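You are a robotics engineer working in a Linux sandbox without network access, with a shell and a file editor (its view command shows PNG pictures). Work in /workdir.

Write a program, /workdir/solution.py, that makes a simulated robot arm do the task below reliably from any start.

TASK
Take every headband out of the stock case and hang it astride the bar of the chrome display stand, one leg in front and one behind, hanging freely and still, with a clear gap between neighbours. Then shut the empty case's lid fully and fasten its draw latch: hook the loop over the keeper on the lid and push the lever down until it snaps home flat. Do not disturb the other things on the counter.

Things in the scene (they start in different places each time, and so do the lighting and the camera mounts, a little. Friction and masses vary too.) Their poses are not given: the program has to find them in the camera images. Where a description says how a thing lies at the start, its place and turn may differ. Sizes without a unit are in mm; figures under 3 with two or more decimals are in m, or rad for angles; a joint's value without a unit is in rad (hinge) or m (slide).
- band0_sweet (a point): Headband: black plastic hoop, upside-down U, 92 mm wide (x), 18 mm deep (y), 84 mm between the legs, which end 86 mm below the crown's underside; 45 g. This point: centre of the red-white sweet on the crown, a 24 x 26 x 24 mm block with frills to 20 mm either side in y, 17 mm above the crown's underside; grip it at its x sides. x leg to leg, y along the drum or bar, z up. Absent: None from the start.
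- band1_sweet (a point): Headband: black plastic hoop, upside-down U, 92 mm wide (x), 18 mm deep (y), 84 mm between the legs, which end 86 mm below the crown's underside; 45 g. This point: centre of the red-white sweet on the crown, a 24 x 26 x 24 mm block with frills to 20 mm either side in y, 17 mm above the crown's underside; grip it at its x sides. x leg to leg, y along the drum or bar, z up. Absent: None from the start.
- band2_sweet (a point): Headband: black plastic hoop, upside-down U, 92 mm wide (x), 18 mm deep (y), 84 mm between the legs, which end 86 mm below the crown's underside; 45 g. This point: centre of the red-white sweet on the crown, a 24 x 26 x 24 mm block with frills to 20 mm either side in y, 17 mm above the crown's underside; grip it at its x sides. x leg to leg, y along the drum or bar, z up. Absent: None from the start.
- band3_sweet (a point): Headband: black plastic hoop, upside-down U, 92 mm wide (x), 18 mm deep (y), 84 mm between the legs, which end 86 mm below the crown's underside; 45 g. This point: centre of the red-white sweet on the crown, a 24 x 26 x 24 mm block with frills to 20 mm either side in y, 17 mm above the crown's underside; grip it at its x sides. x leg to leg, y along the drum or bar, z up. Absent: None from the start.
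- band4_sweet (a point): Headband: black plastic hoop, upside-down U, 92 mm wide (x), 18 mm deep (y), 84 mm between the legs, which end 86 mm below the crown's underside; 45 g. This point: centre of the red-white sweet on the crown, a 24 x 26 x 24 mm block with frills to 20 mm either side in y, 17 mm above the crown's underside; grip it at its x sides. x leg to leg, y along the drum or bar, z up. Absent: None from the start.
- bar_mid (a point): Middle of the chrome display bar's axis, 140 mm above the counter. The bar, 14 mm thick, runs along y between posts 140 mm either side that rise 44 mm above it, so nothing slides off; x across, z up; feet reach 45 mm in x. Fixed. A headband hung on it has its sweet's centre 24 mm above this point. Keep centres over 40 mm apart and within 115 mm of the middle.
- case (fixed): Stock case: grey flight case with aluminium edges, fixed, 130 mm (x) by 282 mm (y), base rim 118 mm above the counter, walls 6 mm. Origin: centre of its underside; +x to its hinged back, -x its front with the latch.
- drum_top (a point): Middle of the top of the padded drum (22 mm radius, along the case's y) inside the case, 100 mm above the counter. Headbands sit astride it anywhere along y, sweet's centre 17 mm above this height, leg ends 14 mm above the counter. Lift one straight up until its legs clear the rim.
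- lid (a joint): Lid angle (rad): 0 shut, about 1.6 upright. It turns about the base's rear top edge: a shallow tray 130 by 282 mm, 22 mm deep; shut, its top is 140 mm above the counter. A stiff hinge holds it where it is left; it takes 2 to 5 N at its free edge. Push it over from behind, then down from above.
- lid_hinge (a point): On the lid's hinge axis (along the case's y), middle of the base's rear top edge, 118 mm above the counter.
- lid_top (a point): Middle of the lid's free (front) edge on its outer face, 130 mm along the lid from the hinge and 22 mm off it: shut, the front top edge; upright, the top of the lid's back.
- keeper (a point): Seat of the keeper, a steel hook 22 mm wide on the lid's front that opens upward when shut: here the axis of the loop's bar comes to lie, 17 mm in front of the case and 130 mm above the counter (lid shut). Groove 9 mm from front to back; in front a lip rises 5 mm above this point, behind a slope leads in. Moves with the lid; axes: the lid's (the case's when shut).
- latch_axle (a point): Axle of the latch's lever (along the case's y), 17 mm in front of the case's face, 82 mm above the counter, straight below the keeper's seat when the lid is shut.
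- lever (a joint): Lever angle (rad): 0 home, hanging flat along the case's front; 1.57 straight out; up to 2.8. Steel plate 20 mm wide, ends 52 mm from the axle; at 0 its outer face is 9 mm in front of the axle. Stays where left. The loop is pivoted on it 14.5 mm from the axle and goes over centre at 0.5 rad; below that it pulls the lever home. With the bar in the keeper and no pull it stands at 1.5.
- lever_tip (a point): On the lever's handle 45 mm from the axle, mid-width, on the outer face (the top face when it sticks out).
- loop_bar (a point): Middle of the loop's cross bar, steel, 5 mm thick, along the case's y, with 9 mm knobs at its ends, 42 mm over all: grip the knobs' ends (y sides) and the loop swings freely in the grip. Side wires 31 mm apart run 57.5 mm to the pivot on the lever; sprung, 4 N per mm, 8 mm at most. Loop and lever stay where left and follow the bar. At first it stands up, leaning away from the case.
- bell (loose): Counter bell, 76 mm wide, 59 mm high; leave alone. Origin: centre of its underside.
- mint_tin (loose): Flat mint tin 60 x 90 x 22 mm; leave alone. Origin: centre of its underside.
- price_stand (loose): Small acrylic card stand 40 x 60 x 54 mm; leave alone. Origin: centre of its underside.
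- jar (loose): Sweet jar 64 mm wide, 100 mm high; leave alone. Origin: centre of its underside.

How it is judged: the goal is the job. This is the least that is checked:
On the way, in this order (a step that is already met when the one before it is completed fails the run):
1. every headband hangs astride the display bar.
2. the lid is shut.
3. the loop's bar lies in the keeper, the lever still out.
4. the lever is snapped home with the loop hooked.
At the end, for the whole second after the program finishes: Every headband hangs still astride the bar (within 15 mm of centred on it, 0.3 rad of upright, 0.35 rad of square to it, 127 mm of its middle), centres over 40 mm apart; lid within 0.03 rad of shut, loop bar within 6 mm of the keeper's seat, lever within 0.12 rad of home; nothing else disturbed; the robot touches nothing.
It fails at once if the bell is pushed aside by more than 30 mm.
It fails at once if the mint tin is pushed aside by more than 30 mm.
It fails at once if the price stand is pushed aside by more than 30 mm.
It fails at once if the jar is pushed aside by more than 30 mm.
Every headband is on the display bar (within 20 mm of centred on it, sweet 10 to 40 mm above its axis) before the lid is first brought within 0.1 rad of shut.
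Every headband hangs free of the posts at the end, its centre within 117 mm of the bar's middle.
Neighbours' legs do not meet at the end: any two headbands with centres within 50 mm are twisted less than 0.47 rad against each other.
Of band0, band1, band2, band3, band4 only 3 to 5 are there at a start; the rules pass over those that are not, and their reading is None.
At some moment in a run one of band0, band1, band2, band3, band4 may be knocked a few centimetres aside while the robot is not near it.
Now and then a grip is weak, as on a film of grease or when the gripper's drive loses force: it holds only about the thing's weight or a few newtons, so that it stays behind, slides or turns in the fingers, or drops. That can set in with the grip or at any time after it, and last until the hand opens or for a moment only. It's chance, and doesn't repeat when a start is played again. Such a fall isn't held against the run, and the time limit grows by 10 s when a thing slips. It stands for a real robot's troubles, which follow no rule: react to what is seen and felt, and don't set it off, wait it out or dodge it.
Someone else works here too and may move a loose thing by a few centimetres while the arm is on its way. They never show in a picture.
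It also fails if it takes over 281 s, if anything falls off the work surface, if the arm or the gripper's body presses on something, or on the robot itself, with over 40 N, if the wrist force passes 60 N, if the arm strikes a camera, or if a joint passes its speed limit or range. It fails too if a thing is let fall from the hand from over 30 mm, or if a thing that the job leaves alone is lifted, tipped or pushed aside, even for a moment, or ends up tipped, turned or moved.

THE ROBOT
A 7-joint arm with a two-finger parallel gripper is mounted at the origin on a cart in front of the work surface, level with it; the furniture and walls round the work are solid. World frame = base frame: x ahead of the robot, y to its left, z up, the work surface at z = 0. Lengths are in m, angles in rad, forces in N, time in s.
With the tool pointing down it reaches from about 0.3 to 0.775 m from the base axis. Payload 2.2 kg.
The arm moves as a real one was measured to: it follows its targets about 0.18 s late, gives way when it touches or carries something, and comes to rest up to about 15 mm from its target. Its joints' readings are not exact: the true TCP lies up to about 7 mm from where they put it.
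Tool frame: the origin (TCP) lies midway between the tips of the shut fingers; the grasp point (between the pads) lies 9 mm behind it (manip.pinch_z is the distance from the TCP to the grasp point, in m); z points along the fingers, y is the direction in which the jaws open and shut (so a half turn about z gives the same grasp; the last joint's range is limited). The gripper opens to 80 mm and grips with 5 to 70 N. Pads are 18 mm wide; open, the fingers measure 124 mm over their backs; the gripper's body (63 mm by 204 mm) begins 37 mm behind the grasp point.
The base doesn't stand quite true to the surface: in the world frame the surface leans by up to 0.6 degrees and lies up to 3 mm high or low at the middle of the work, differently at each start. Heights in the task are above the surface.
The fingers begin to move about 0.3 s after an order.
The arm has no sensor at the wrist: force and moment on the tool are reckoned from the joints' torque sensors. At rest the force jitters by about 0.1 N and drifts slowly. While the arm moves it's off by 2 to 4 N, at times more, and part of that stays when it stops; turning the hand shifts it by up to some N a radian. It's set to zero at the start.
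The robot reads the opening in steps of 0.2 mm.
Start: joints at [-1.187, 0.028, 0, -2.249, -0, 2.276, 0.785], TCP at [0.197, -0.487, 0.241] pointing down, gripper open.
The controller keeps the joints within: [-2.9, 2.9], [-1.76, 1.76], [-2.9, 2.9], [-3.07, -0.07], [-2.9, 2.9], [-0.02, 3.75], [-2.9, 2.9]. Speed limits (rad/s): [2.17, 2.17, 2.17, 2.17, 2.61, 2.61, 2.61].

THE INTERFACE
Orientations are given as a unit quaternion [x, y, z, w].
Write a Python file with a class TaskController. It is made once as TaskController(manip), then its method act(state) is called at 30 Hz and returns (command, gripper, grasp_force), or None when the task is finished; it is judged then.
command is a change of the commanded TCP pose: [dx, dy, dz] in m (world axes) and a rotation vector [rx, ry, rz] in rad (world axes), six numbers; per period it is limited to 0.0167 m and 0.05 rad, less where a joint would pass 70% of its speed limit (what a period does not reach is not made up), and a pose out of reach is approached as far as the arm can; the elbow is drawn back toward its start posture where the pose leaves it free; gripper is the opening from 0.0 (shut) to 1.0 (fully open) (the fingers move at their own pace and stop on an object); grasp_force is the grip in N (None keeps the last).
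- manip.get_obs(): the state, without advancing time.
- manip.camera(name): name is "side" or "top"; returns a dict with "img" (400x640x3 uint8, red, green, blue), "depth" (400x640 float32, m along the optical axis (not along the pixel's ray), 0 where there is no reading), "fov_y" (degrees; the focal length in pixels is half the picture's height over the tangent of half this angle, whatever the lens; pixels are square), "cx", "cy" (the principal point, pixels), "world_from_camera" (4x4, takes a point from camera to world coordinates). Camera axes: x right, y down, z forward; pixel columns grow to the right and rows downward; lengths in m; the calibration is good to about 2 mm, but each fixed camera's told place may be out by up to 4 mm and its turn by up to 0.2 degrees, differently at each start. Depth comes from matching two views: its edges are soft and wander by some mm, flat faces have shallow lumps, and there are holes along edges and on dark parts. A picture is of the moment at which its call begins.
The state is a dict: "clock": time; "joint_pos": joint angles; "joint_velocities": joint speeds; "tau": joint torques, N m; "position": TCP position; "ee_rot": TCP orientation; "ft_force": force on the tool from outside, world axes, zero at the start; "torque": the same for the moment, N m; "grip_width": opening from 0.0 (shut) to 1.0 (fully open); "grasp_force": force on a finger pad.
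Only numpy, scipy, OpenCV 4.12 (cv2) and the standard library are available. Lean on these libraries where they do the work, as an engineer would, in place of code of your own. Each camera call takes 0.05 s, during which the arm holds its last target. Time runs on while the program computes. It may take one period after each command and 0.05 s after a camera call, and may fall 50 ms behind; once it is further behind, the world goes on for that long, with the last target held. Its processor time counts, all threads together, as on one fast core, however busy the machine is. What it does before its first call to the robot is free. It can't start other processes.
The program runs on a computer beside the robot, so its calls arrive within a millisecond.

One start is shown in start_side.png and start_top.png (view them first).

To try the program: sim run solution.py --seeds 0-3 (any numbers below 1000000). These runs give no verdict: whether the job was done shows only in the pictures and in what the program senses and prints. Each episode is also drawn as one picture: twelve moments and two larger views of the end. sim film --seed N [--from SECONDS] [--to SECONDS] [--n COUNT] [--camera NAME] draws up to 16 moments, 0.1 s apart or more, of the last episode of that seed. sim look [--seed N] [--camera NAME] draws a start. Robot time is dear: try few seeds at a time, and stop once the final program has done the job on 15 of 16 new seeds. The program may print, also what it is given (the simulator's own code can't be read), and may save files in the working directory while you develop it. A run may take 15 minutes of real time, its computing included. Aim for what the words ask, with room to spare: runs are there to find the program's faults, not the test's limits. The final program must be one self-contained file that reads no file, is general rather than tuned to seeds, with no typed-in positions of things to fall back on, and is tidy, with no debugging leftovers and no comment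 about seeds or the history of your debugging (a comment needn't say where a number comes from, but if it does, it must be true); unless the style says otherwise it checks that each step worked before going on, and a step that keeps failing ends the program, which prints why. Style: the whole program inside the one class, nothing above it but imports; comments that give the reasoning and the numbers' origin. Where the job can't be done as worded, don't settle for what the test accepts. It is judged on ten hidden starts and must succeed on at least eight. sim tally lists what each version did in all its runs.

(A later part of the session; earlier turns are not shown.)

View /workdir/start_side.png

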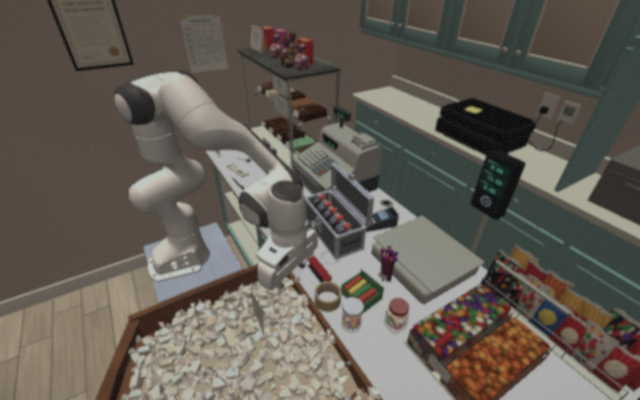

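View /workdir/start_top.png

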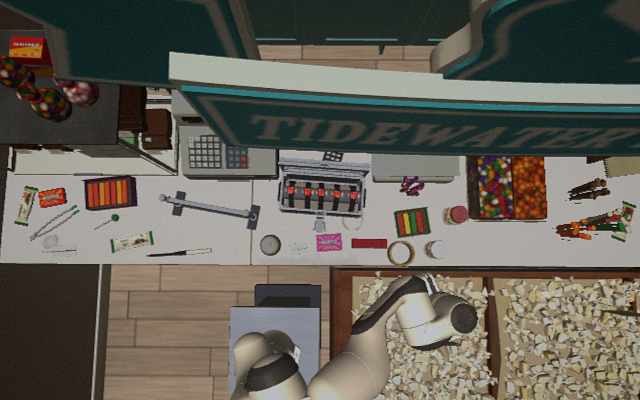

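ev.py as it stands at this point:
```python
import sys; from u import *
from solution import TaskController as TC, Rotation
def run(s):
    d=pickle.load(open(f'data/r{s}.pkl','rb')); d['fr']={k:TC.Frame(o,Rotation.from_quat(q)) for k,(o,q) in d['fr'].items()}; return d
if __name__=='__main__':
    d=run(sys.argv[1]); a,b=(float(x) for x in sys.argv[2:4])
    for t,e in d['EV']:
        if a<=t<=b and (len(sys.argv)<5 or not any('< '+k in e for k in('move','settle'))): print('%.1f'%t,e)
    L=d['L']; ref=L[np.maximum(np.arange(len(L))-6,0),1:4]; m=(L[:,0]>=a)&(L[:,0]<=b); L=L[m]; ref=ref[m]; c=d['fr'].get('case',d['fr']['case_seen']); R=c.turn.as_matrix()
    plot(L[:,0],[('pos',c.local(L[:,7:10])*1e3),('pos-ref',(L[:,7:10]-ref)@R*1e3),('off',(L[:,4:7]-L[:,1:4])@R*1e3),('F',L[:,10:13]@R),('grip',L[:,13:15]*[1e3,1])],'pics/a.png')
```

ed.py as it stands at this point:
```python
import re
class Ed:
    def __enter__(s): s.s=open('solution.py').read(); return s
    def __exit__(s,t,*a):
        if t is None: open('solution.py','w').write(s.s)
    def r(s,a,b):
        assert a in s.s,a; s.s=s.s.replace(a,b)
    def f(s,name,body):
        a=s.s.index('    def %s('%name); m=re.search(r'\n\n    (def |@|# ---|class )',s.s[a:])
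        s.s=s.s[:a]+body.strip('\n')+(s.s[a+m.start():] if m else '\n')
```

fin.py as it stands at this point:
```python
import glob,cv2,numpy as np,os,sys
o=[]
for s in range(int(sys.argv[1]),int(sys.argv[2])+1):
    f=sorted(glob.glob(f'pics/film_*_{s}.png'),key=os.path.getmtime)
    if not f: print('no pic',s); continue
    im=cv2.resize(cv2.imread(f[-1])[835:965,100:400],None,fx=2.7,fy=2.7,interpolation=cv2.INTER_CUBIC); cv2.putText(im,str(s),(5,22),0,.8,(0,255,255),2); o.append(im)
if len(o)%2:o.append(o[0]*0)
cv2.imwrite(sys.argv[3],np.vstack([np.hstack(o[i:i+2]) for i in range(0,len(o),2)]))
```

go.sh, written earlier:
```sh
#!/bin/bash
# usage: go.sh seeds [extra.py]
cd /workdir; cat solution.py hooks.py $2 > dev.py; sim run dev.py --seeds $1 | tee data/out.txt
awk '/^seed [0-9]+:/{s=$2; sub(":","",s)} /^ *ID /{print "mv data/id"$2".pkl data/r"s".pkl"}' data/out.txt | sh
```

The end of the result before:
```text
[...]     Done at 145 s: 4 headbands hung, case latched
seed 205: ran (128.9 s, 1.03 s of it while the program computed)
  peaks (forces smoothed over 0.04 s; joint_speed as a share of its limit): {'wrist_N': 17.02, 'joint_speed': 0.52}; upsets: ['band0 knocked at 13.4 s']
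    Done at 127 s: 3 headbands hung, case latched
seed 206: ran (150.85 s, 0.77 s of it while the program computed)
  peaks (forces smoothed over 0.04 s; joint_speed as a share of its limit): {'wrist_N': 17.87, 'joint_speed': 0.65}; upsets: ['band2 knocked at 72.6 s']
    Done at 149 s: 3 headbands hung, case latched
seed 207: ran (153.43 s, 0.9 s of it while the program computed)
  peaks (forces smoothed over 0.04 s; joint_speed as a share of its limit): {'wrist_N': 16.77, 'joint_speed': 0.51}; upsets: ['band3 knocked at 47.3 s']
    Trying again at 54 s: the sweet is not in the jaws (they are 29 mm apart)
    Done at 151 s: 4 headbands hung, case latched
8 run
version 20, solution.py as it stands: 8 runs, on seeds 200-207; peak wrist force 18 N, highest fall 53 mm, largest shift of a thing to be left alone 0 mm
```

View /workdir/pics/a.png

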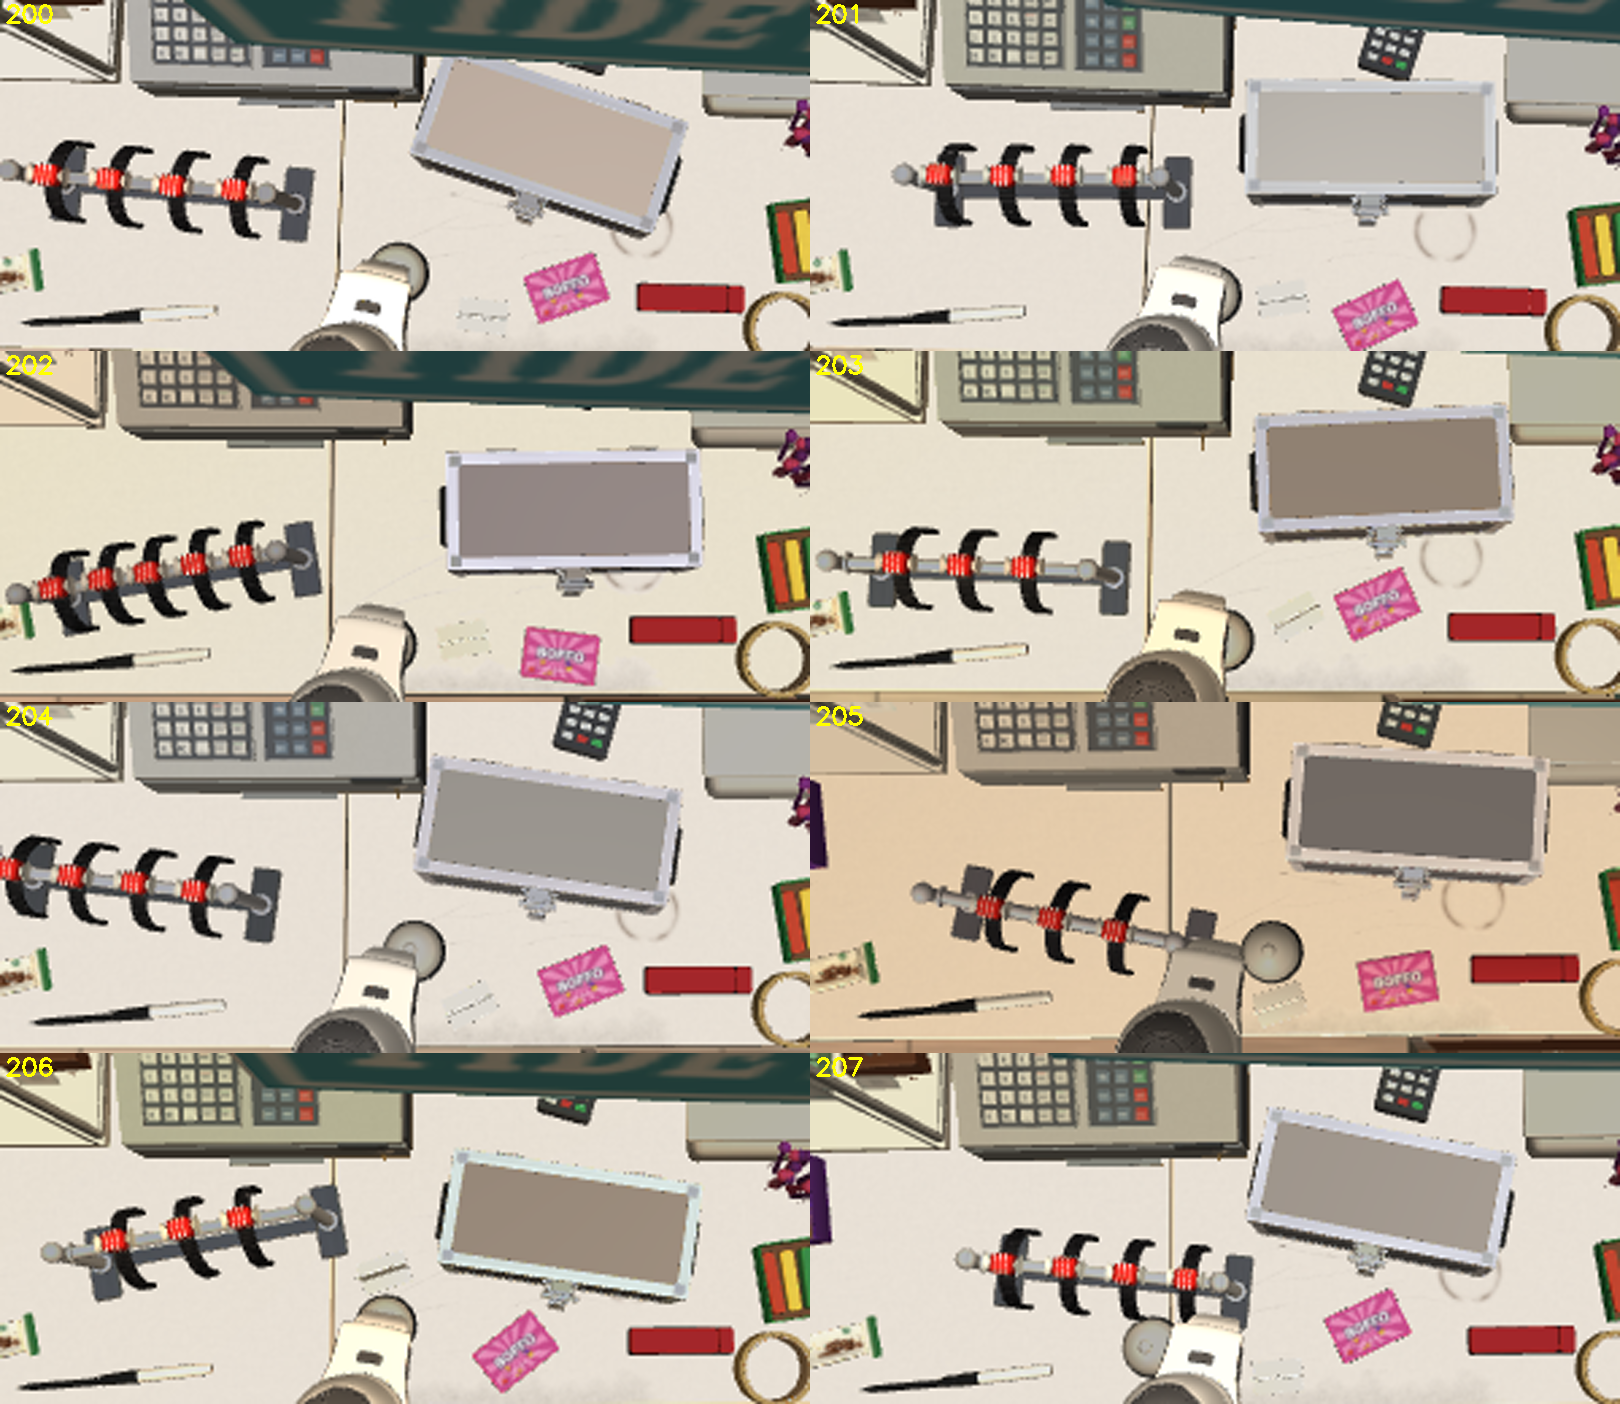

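```bash
cd /workdir; for r in "44.5 47.5" "48.3 51.6"; do set -- $r; sim film --seed 207 --from $1 --to $2 --n 4 --camera side | awk '{print $2}'; done > data/f.txt; python3 - <<'E'
import cv2,numpy as np
o=[]
for f in open('data/f.txt').read().split():
    im=cv2.imread(f); h,w=im.shape[0]//2,im.shape[1]//2
    o.append(np.hstack([cv2.resize(im[i*h:(i+1)*h,j*w:(j+1)*w][120:300,230:390],None,fx=2.7,fy=2.7,interpolation=cv2.INTER_CUBIC) for i in(0,1) for j in(0,1)]))
cv2.imwrite('pics/c.png',np.vstack(o))
E
./go.sh 207; python3 ev.py 207 40 58 | cut -c1-170; sim tally | tail -2
```

View /workdir/pics/c.png

View /workdir/pics/a.png

```text
seed 207: ran (145.97 s, 0.96 s of it while the program computed)
  peaks (forces smoothed over 0.04 s; joint_speed as a share of its limit): {'wrist_N': 16.7, 'joint_speed': 0.51}; upsets: ['band3 knocked at 47.3 s']
  printed:
    ID 080431
    Done at 144 s: 4 headbands hung, case latched
    bar [[3.0, -104.0, 161.0], [3.0, -36.0, 161.0], [1.0, 33.0, 160.0], [2.0, 98.0, 162.0]]
seed 207 drawn, picture: /workdir/pics/film_66_207.png
1 run
40.1     < sweep  @case [-278.4  125.4  272.8] w33.9 F[-3.2  0.8 -2. ]
40.2   < step_back  @case [-282.2  117.9  274. ] w33.9 F[-3.5  0.9 -1.5]
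40.2   look 1 side 
40.2   look 2 top 
40.2   = on_drum [[-0.0002 -0.1005  0.1135] [-0.0007  0.0017  0.1145] [ 0.0002  0.0468  0.1153] [ 0.0014  0.105   0.1147]]
40.2   = on_bar []
40.2   = plan_shift None
40.2   > take_from_drum [0.0014 0.105  0.1147] [-0.1005  0.0017  0.0468] .
42.0     < sweep  @case [-53.7 103.7 206.1] w49.0 F[-5.4  0.2 -2.4]
42.0     = see_redness sum 1089 diff 0.00
42.0     look 3 side 
42.0     = see_redness sum 1058 diff 0.05
43.2     < sweep  @case [ -6.4 104.8 135.1] w49.0 F[-6.   1.8 -1.5]
43.3     < settle  @case [ -3.5 104.9 130.7] w49.0 F[-5.2  0.1 -1.7]
44.5     < sweep  @case [ -3.  105.  110.9] w49.0 F[-5.8  0.6 -2.1]
44.6     < settle  @case [ -3.1 105.  109.8] w49.0 F[-5.9  0.9 -0.9]
45.6     < sweep  @case [-13.8 104.9 109.3] w30.1 F[-4.7  0.1 -2.2]
45.6     > grip_sweet
46.1       < jaws  @case [-14.7 105.  109.5] w23.8 F[-3.4  0.4 -3.2]
46.1     < grip_sweet  @case [-14.7 105.  109.5] w23.8 F[-3.4  0.4 -3.2]
47.7     < sweep  @case [-19.4 104.9 242.7] w23.5 F[-4.4  0.4 -2.1]
47.7   < take_from_drum 0.0 @case [-19.4 104.9 242.7] w23.5 F[-4.4  0.4 -2.1]
47.7   > hang 0.102
50.6     < sweep  @stand [  1.7 103.6 245.4] w23.8 F[-4.4  0.5 -1.8]
51.6     < sweep  @stand [  0.6 102.2 176.7] w23.8 F[-4.5  1.  -0.6]
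51.6     > set_down 0.102
51.7       < settle  @stand [  0.5 102.1 170.5] w23.8 F[-4.   0.8 -1.7]
53.1         < ease  @stand [  0.5 102.1 161. ] w23.8 F[-5.2  0.2  2.6]
53.1       < touch [0.4758 0.2437 0.1654] @stand [  0.5 102.1 161. ] w23.8 F[-5.2  0.2  2.6]
53.1       > release 0.05
53.8         < jaws  @stand [  0.4 100.8 160.5] w49.5 F[-4.6  0.5 -0.1]
53.8       < release  @stand [  0.4 100.8 160.5] w49.5 F[-4.6  0.5 -0.1]
53.8     < set_down  @stand [  0.4 100.8 160.5] w49.5 F[-4.6  0.5 -0.1]
53.8   < hang  @stand [  0.4 100.8 160.5] w49.5 F[-4.6  0.5 -0.1]
53.8   > step_back
54.5     < sweep  @stand [ -1.  101.4 219.5] w50.0 F[-4.9 -0.3 -1.5]
56.2     < sweep  @case [-278.6  125.2  272.8] w50.0 F[-3.1  0.4 -0.8]
56.3   < step_back  @case [-282.   117.9  273.9] w50.0 F[-4.5  0.6 -0.6]
56.3   look 4 side 
56.3   look 5 top 
56.3   = on_drum [[-0.0003 -0.1005  0.1138] [-0.0006 -0.0019  0.1137] [ 0.0033  0.0265  0.1136]]
56.3   = on_bar [[0.0014 0.0981 0.1625]]
56.3   = see_twist -0.01646502094633853
56.3   = see_swing 0.0018498962704687758
56.3   = plan_shift None
56.3   > take_from_drum [0.0033 0.0265 0.1136] [-0.1005 -0.0019] .
version 19, dev.py: 4 runs, on seeds 102-103,110,207; peak wrist force 17 N, highest fall 0 mm, largest shift of a thing to be left alone 0 mm
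version 20, solution.py as it stands: 8 runs, on seeds 200-207; peak wrist force 18 N, highest fall 53 mm, largest shift of a thing to be left alone 0 mm
```

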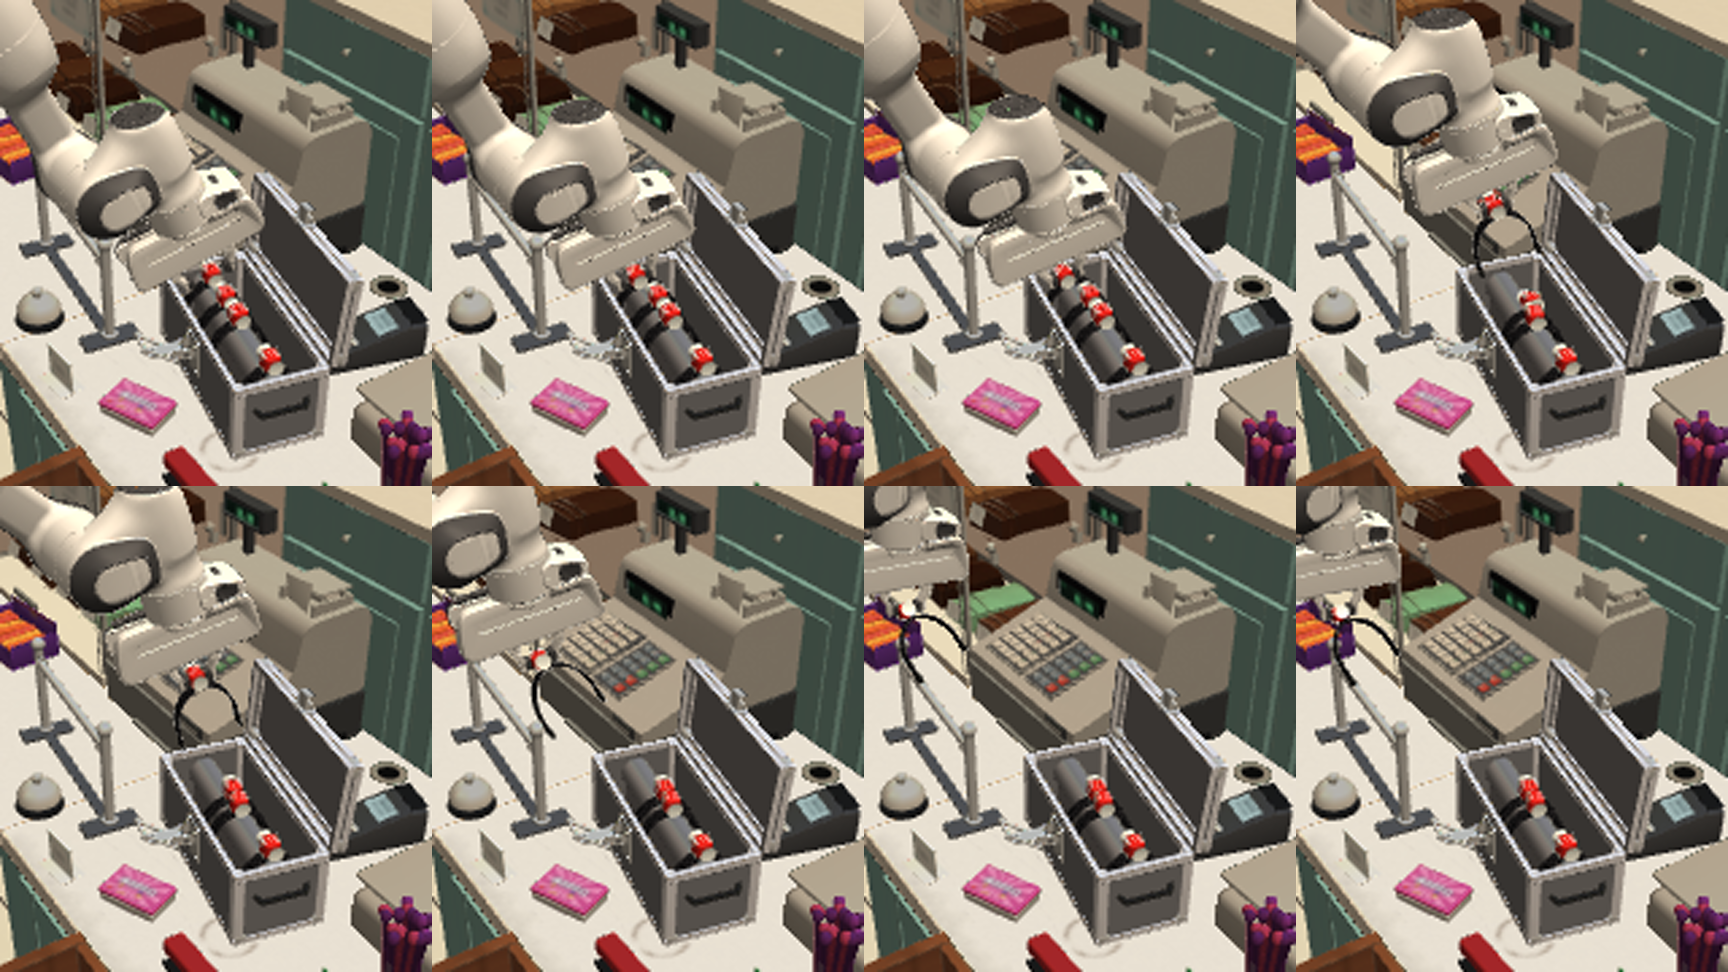

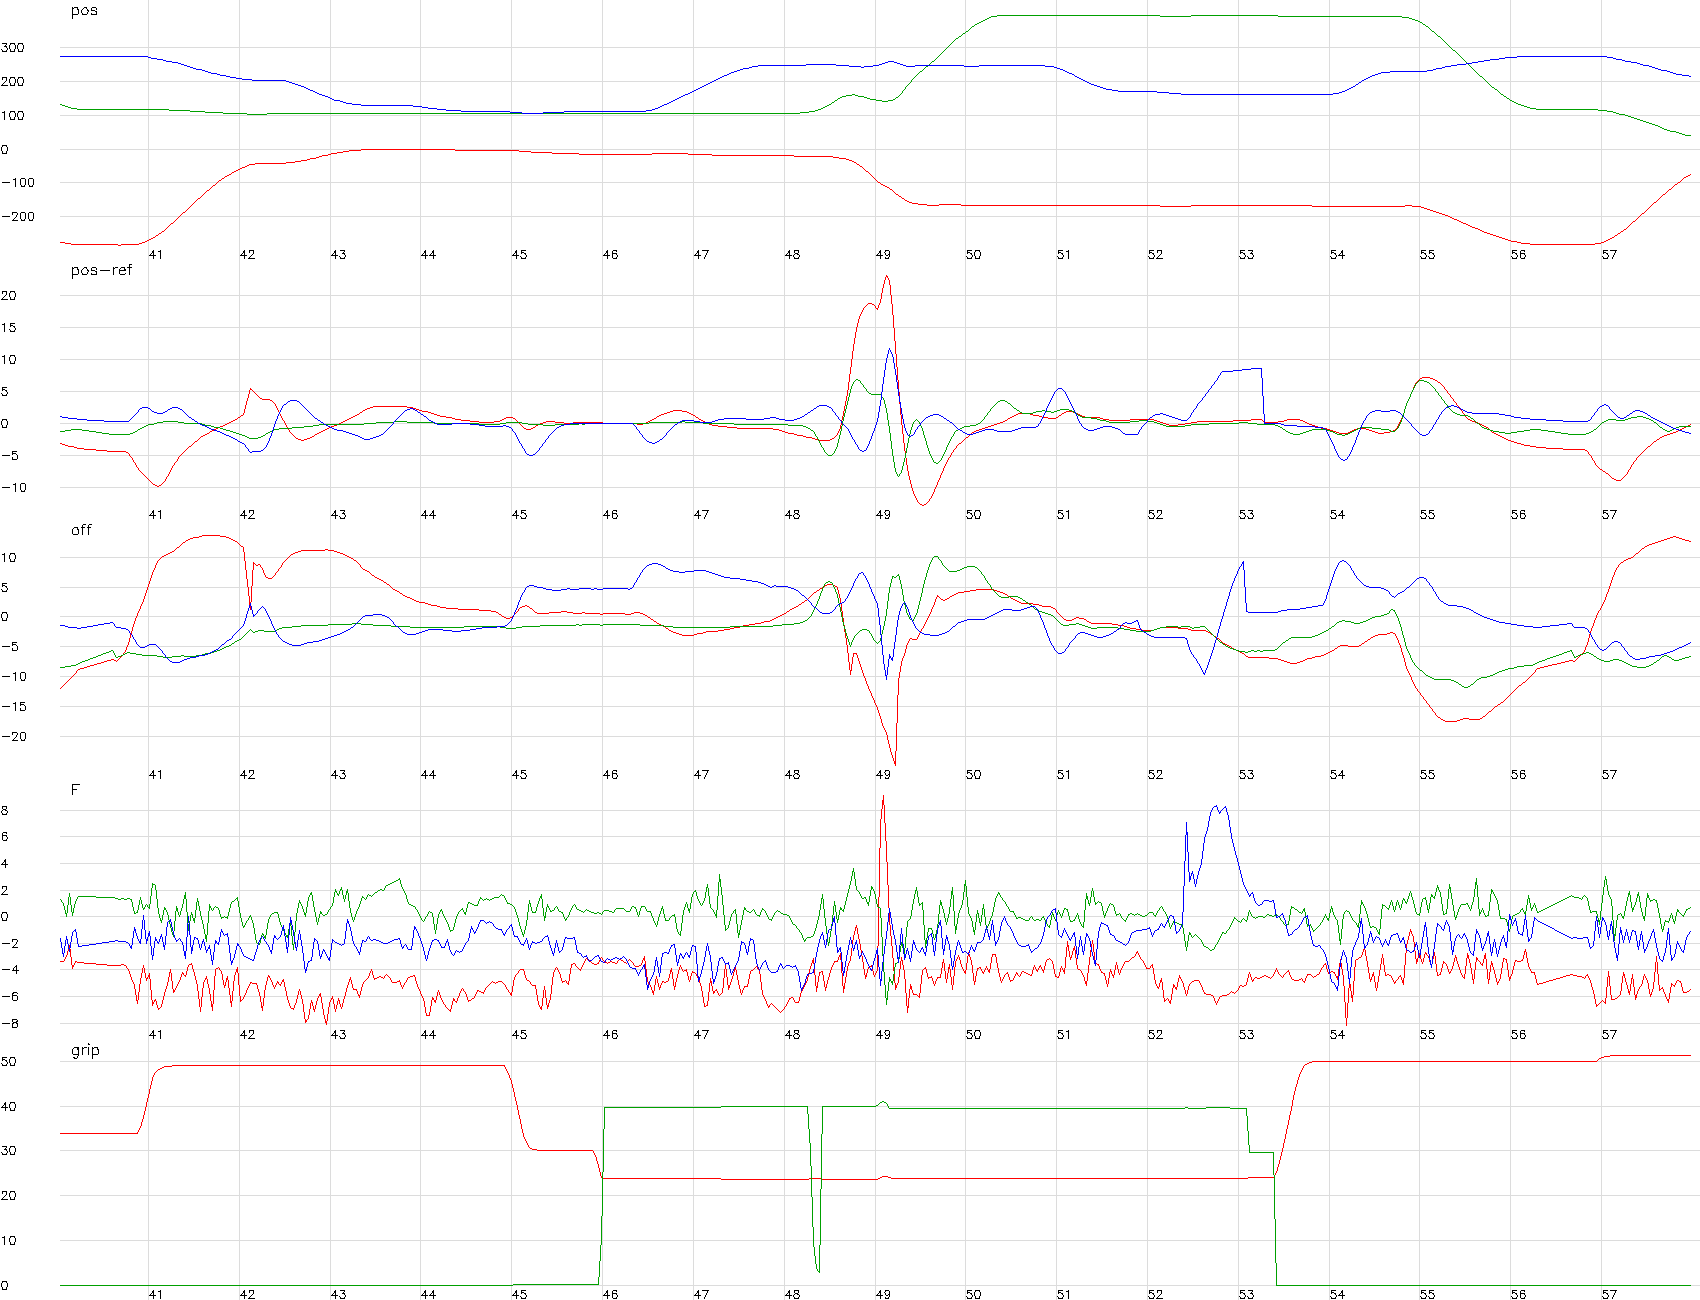

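```bash
cd /workdir; python3 - <<'E'
from ed import Ed
with Ed() as e:
    e.r('''    # Height of a carried sweet: the legs, which end 103 mm lower, clear the rim by 34 mm and the
    # hand's body, 37 mm higher, clears the keeper on the upright lid by about 20 mm.
    CARRY = 0.255
''','''    # Height of a carried sweet: the legs, which end 103 mm lower, clear the 184 mm posts by 28 mm.
    CARRY = 0.315
''')
    e.r("np.array([0.31, 0.0, 0.28])","np.array([0.30, -0.03, 0.29])")
    e.r("Carry along the drum and then along the bar, the near post passing between the legs.","Carry above the drum and then above the bar, and set the headband down in the slot.")
    e.r("That keeps the headband away from the loose things at the counter's front.","This way keeps it from passing over the loose things at the counter's front.")
    e.r("self.CARRY, 0.26), speed=0.09","self.CARRY, 0.26), speed=0.10")
    e.r("self.SWEET_ON_BAR + 0.016), speed=0.08","self.SWEET_ON_BAR + 0.016), speed=0.09")
E
sim run solution.py --seeds 207,300-306 | grep -v -E "drawn|printed"; sim tally | tail -1
```

```text
seed 207: ran (150.72 s, 0.93 s of it while the program computed)
  peaks (forces smoothed over 0.04 s; joint_speed as a share of its limit): {'wrist_N': 16.67, 'joint_speed': 0.51}; upsets: ['band3 knocked at 47.3 s']
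    Done at 149 s: 4 headbands hung, case latched
seed 300: ran (168.77 s, 0.94 s of it while the program computed)
  peaks (forces smoothed over 0.04 s; joint_speed as a share of its limit): {'wrist_N': 17.55, 'joint_speed': 0.53}
    Done at 167 s: 5 headbands hung, case latched
seed 301: ran (133.27 s, 0.91 s of it while the program computed)
  peaks (forces smoothed over 0.04 s; joint_speed as a share of its limit): {'wrist_N': 16.17, 'joint_speed': 0.56}
    Done at 131 s: 3 headbands hung, case latched
seed 302: ran (167.58 s, 0.63 s of it while the program computed)
  peaks (forces smoothed over 0.04 s; joint_speed as a share of its limit): {'wrist_N': 16.49, 'joint_speed': 0.51}
    Done at 166 s: 5 headbands hung, case latched
seed 303: ran (159.83 s, 0.82 s of it while the program computed)
  peaks (forces smoothed over 0.04 s; joint_speed as a share of its limit): {'wrist_N': 16.71, 'joint_speed': 0.52}; upsets: ['band4 knocked at 56.7 s']
    Done at 158 s: 4 headbands hung, case latched
seed 304: ran (166.76 s, 0.96 s of it while the program computed)
  peaks (forces smoothed over 0.04 s; joint_speed as a share of its limit): {'wrist_N': 16.45, 'joint_speed': 0.52}
    Done at 165 s: 5 headbands hung, case latched
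seed 305: ran (169.46 s, 0.71 s of it while the program computed)
  peaks (forces smoothed over 0.04 s; joint_speed as a share of its limit): {'wrist_N': 17.92, 'joint_speed': 0.51}; upsets: ['band1 knocked at 22.6 s']
    Done at 167 s: 5 headbands hung, case latched
seed 306: ran (166.37 s, 1.61 s of it while the program computed)
  peaks (forces smoothed over 0.04 s; joint_speed as a share of its limit): {'wrist_N': 17.02, 'joint_speed': 0.55}
    Done at 164 s: 5 headbands hung, case latched
8 run
version 21, solution.py as it stands: 8 runs, on seeds 207,300-306; peak wrist force 18 N, highest fall 0 mm, largest shift of a thing to be left alone 0 mm
```

```bash
cd /workdir; sim run solution.py --seeds 307-311 | grep -v -E "drawn|printed"; sim run solution.py --seeds 312-315 | grep -v -E "drawn|printed"; sim tally | tail -1; python3 fin.py 300 307 pics/a.png; python3 fin.py 308 315 pics/b.png; grep -n -i -E "seed|debug|open\(|pickle|frill" solution.py; head -9 solution.py; wc -l solution.py
```

View /workdir/pics/a.png

View /workdir/pics/b.png

```text
seed 307: ran (133.45 s, 1.17 s of it while the program computed)
  peaks (forces smoothed over 0.04 s; joint_speed as a share of its limit): {'wrist_N': 16.18, 'joint_speed': 0.52}
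    Done at 131 s: 3 headbands hung, case latched
seed 308: ran (151.87 s, 0.9 s of it while the program computed)
  peaks (forces smoothed over 0.04 s; joint_speed as a share of its limit): {'wrist_N': 16.7, 'joint_speed': 0.52}; upsets: ['band1 knocked at 49.0 s']
    Done at 150 s: 4 headbands hung, case latched
seed 309: ran (136.07 s, 1.07 s of it while the program computed)
  peaks (forces smoothed over 0.04 s; joint_speed as a share of its limit): {'wrist_N': 16.86, 'joint_speed': 0.58}; upsets: ['band0 knocked at 38.6 s']
    Done at 134 s: 3 headbands hung, case latched
seed 310: ran (182.43 s, 0.98 s of it while the program computed)
  peaks (forces smoothed over 0.04 s; joint_speed as a share of its limit): {'wrist_N': 19.84, 'joint_speed': 0.64}
    Trying again at 155 s: the loop did not catch in the keeper
    Trying again at 172 s: the loop did not catch in the keeper
    Stopped at 181 s: the loop is not in the jaws (they are 1 mm apart), and trying again did not help
seed 311: ran (155.01 s, 0.74 s of it while the program computed)
  peaks (forces smoothed over 0.04 s; joint_speed as a share of its limit): {'wrist_N': 16.43, 'joint_speed': 0.55}; upsets: ['band1 knocked at 35.1 s']
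    Done at 153 s: 4 headbands hung, case latched
5 run
seed 312: ran (165.18 s, 0.85 s of it while the program computed)
  peaks (forces smoothed over 0.04 s; joint_speed as a share of its limit): {'wrist_N': 16.72, 'joint_speed': 0.52}; upsets: ['band1 knocked at 21.6 s']
    Done at 163 s: 5 headbands hung, case latched
seed 313: ran (154.35 s, 1.05 s of it while the program computed)
  peaks (forces smoothed over 0.04 s; joint_speed as a share of its limit): {'wrist_N': 16.44, 'joint_speed': 0.52}; upsets: ['band4 knocked at 58.1 s']
    Done at 152 s: 3 headbands hung, case latched
seed 314: ran (130.49 s, 0.96 s of it while the program computed)
  peaks (forces smoothed over 0.04 s; joint_speed as a share of its limit): {'wrist_N': 15.48, 'joint_speed': 0.53}; upsets: ['band3 knocked at 36.4 s']
    Done at 128 s: 3 headbands hung, case latched
seed 315: ran (133.67 s, 0.97 s of it while the program computed)
  peaks (forces smoothed over 0.04 s; joint_speed as a share of its limit): {'wrist_N': 15.69, 'joint_speed': 0.53}; upsets: ['band2 knocked at 58.1 s']
    Trying again at 61 s: the headband was moved
    Done at 132 s: 3 headbands hung, case latched
4 run
version 21, solution.py as it stands: 17 runs, on seeds 207,300-315; peak wrist force 20 N, highest fall 1 mm, largest shift of a thing to be left alone 0 mm
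from collections import deque

import cv2
import numpy as np
from scipy import interpolate, ndimage, optimize
from scipy.spatial.transform import Rotation


class TaskController:
989 solution.py
```

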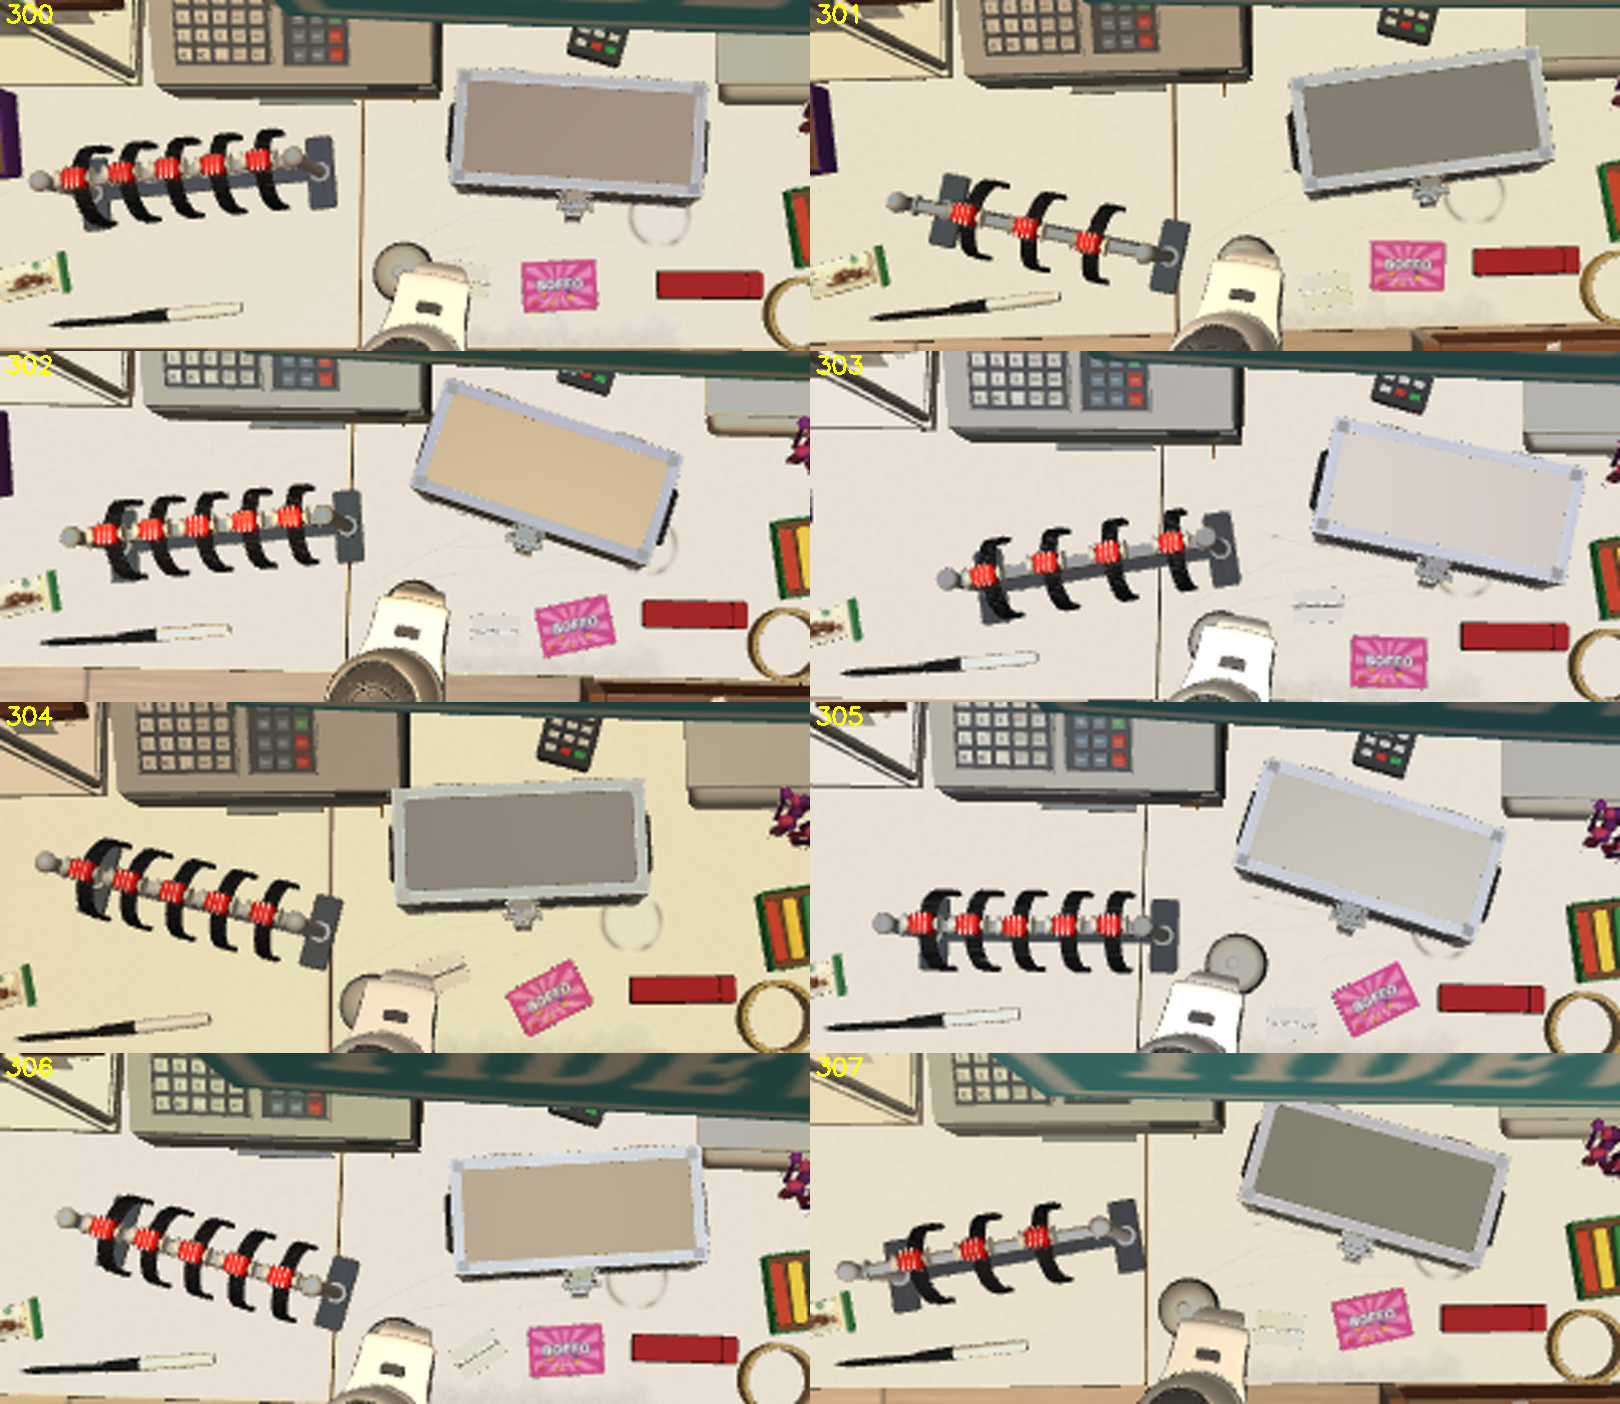

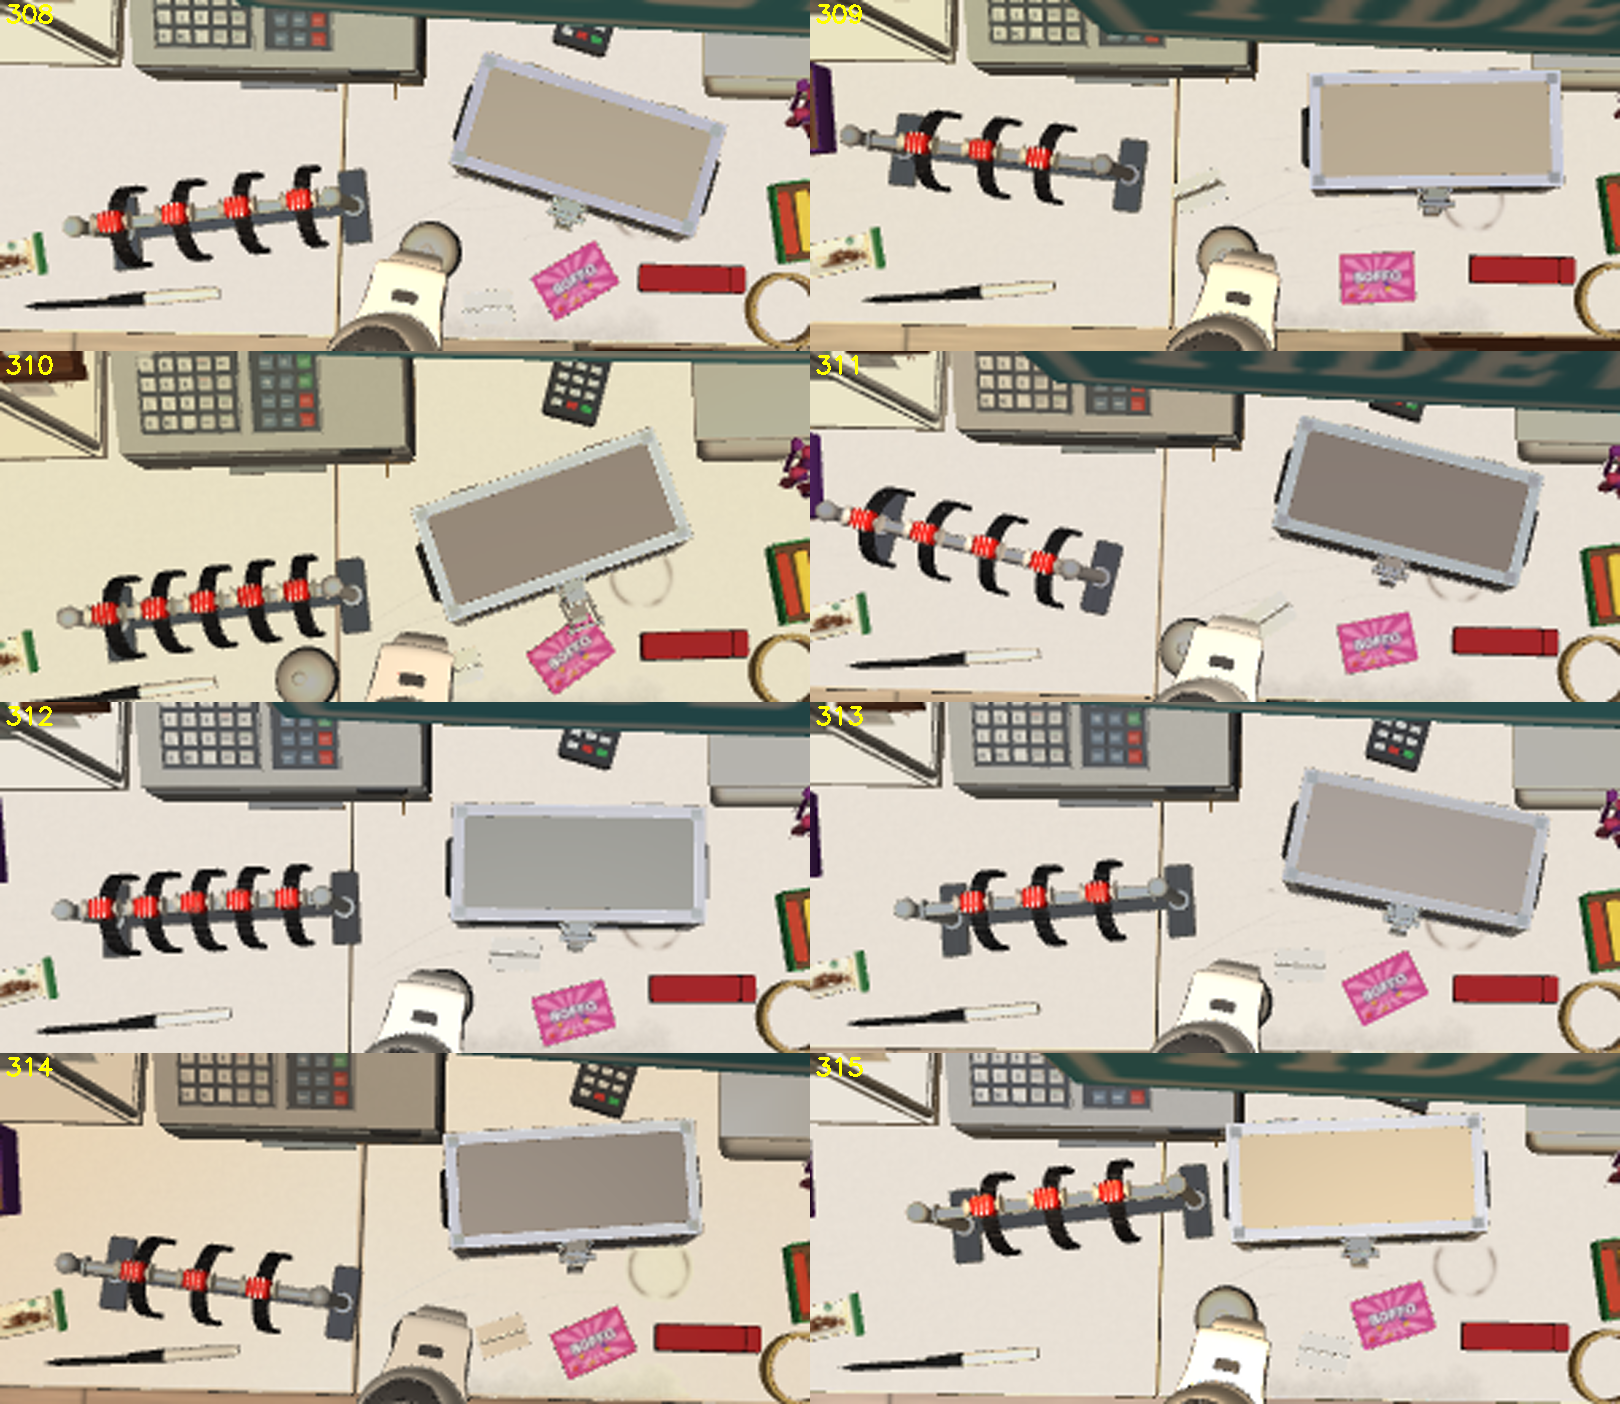

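```bash
cd /workdir; for r in "141 147" "148 151.6" "155.3 172.3"; do set -- $r; sim film --seed 310 --from $1 --to $2 --n 4 --camera side | awk '{print $2}'; done > data/f.txt; python3 - <<'E'
import cv2,numpy as np
o=[]
for f in open('data/f.txt').read().split():
    im=cv2.imread(f); h,w=im.shape[0]//2,im.shape[1]//2
    o.append(np.hstack([cv2.resize(im[i*h:(i+1)*h,j*w:(j+1)*w][215:305,250:355],None,fx=4,fy=4,interpolation=cv2.INTER_CUBIC) for i in(0,1) for j in(0,1)]))
cv2.imwrite('pics/c.png',np.vstack(o))
E
mkdir -p devtools; for f in *.py go.sh; do [ $f != solution.py ] && mv $f devtools/; done; rm -rf __pycache__; ls; sim tally | tail -1
```

View /workdir/pics/c.png

```text
data
devtools
pics
solution.py
start_side.png
start_top.png
version 21, solution.py as it stands: 17 runs, on seeds 207,300-315; peak wrist force 20 N, highest fall 1 mm, largest shift of a thing to be left alone 0 mm
```

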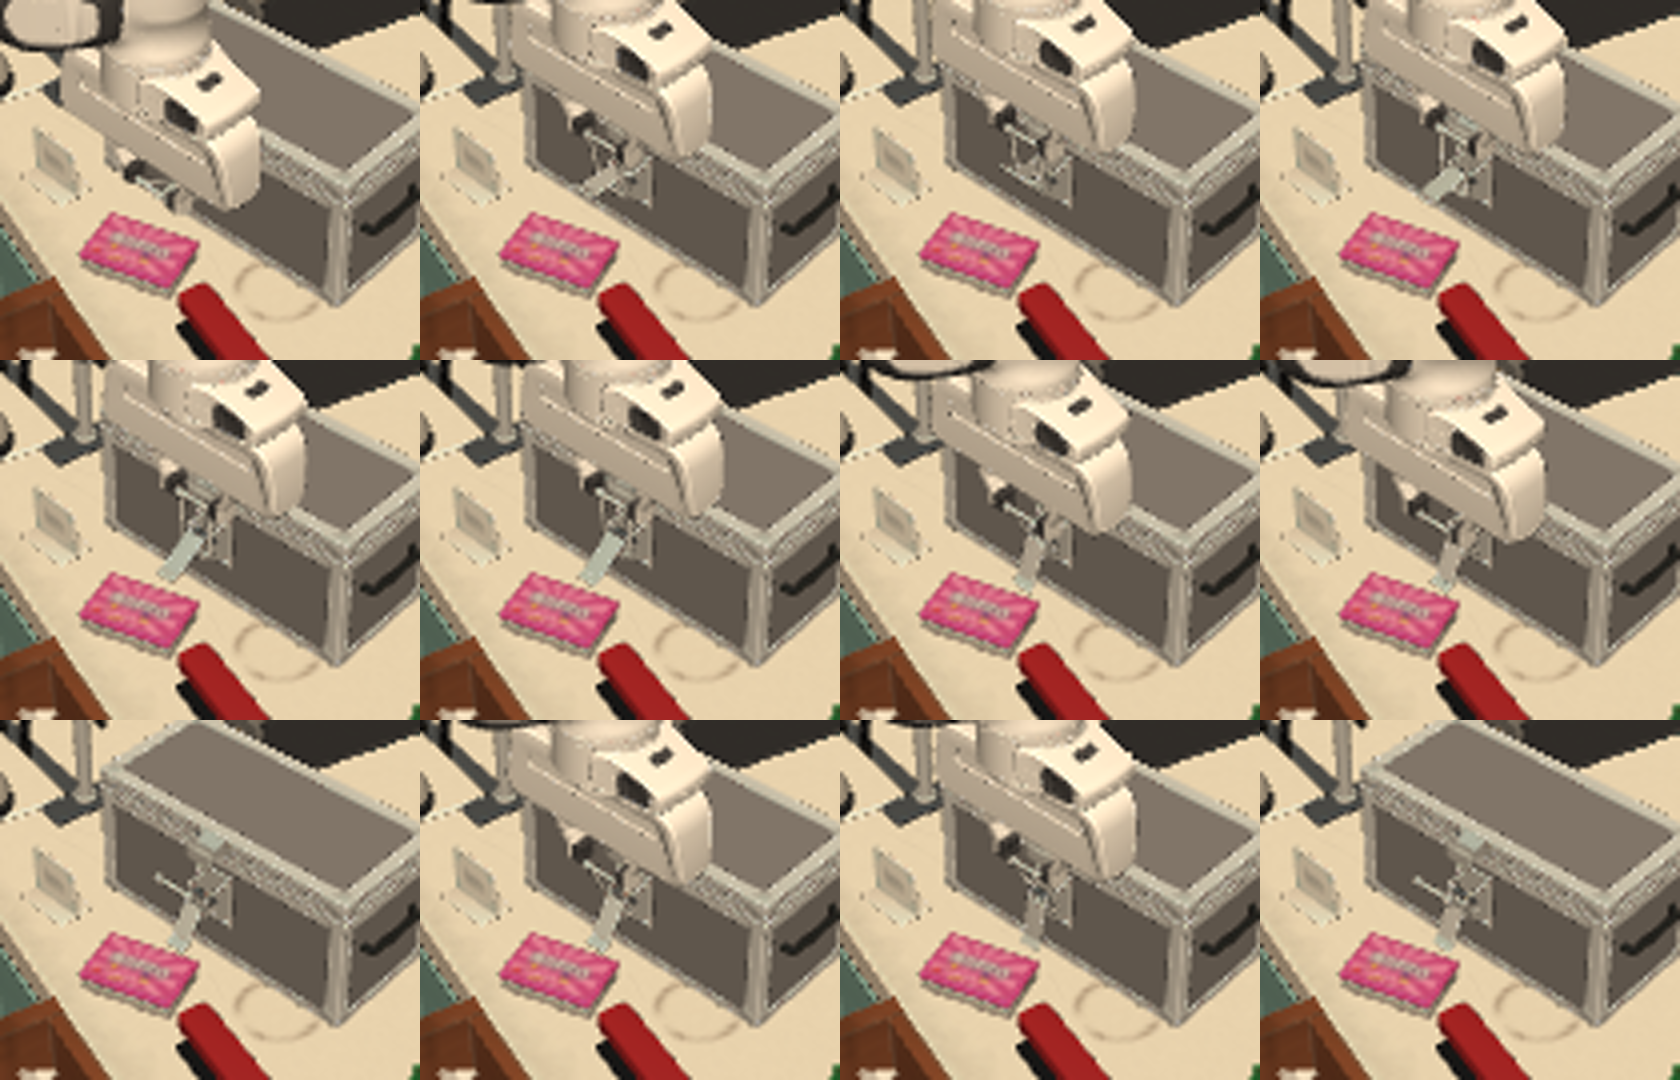

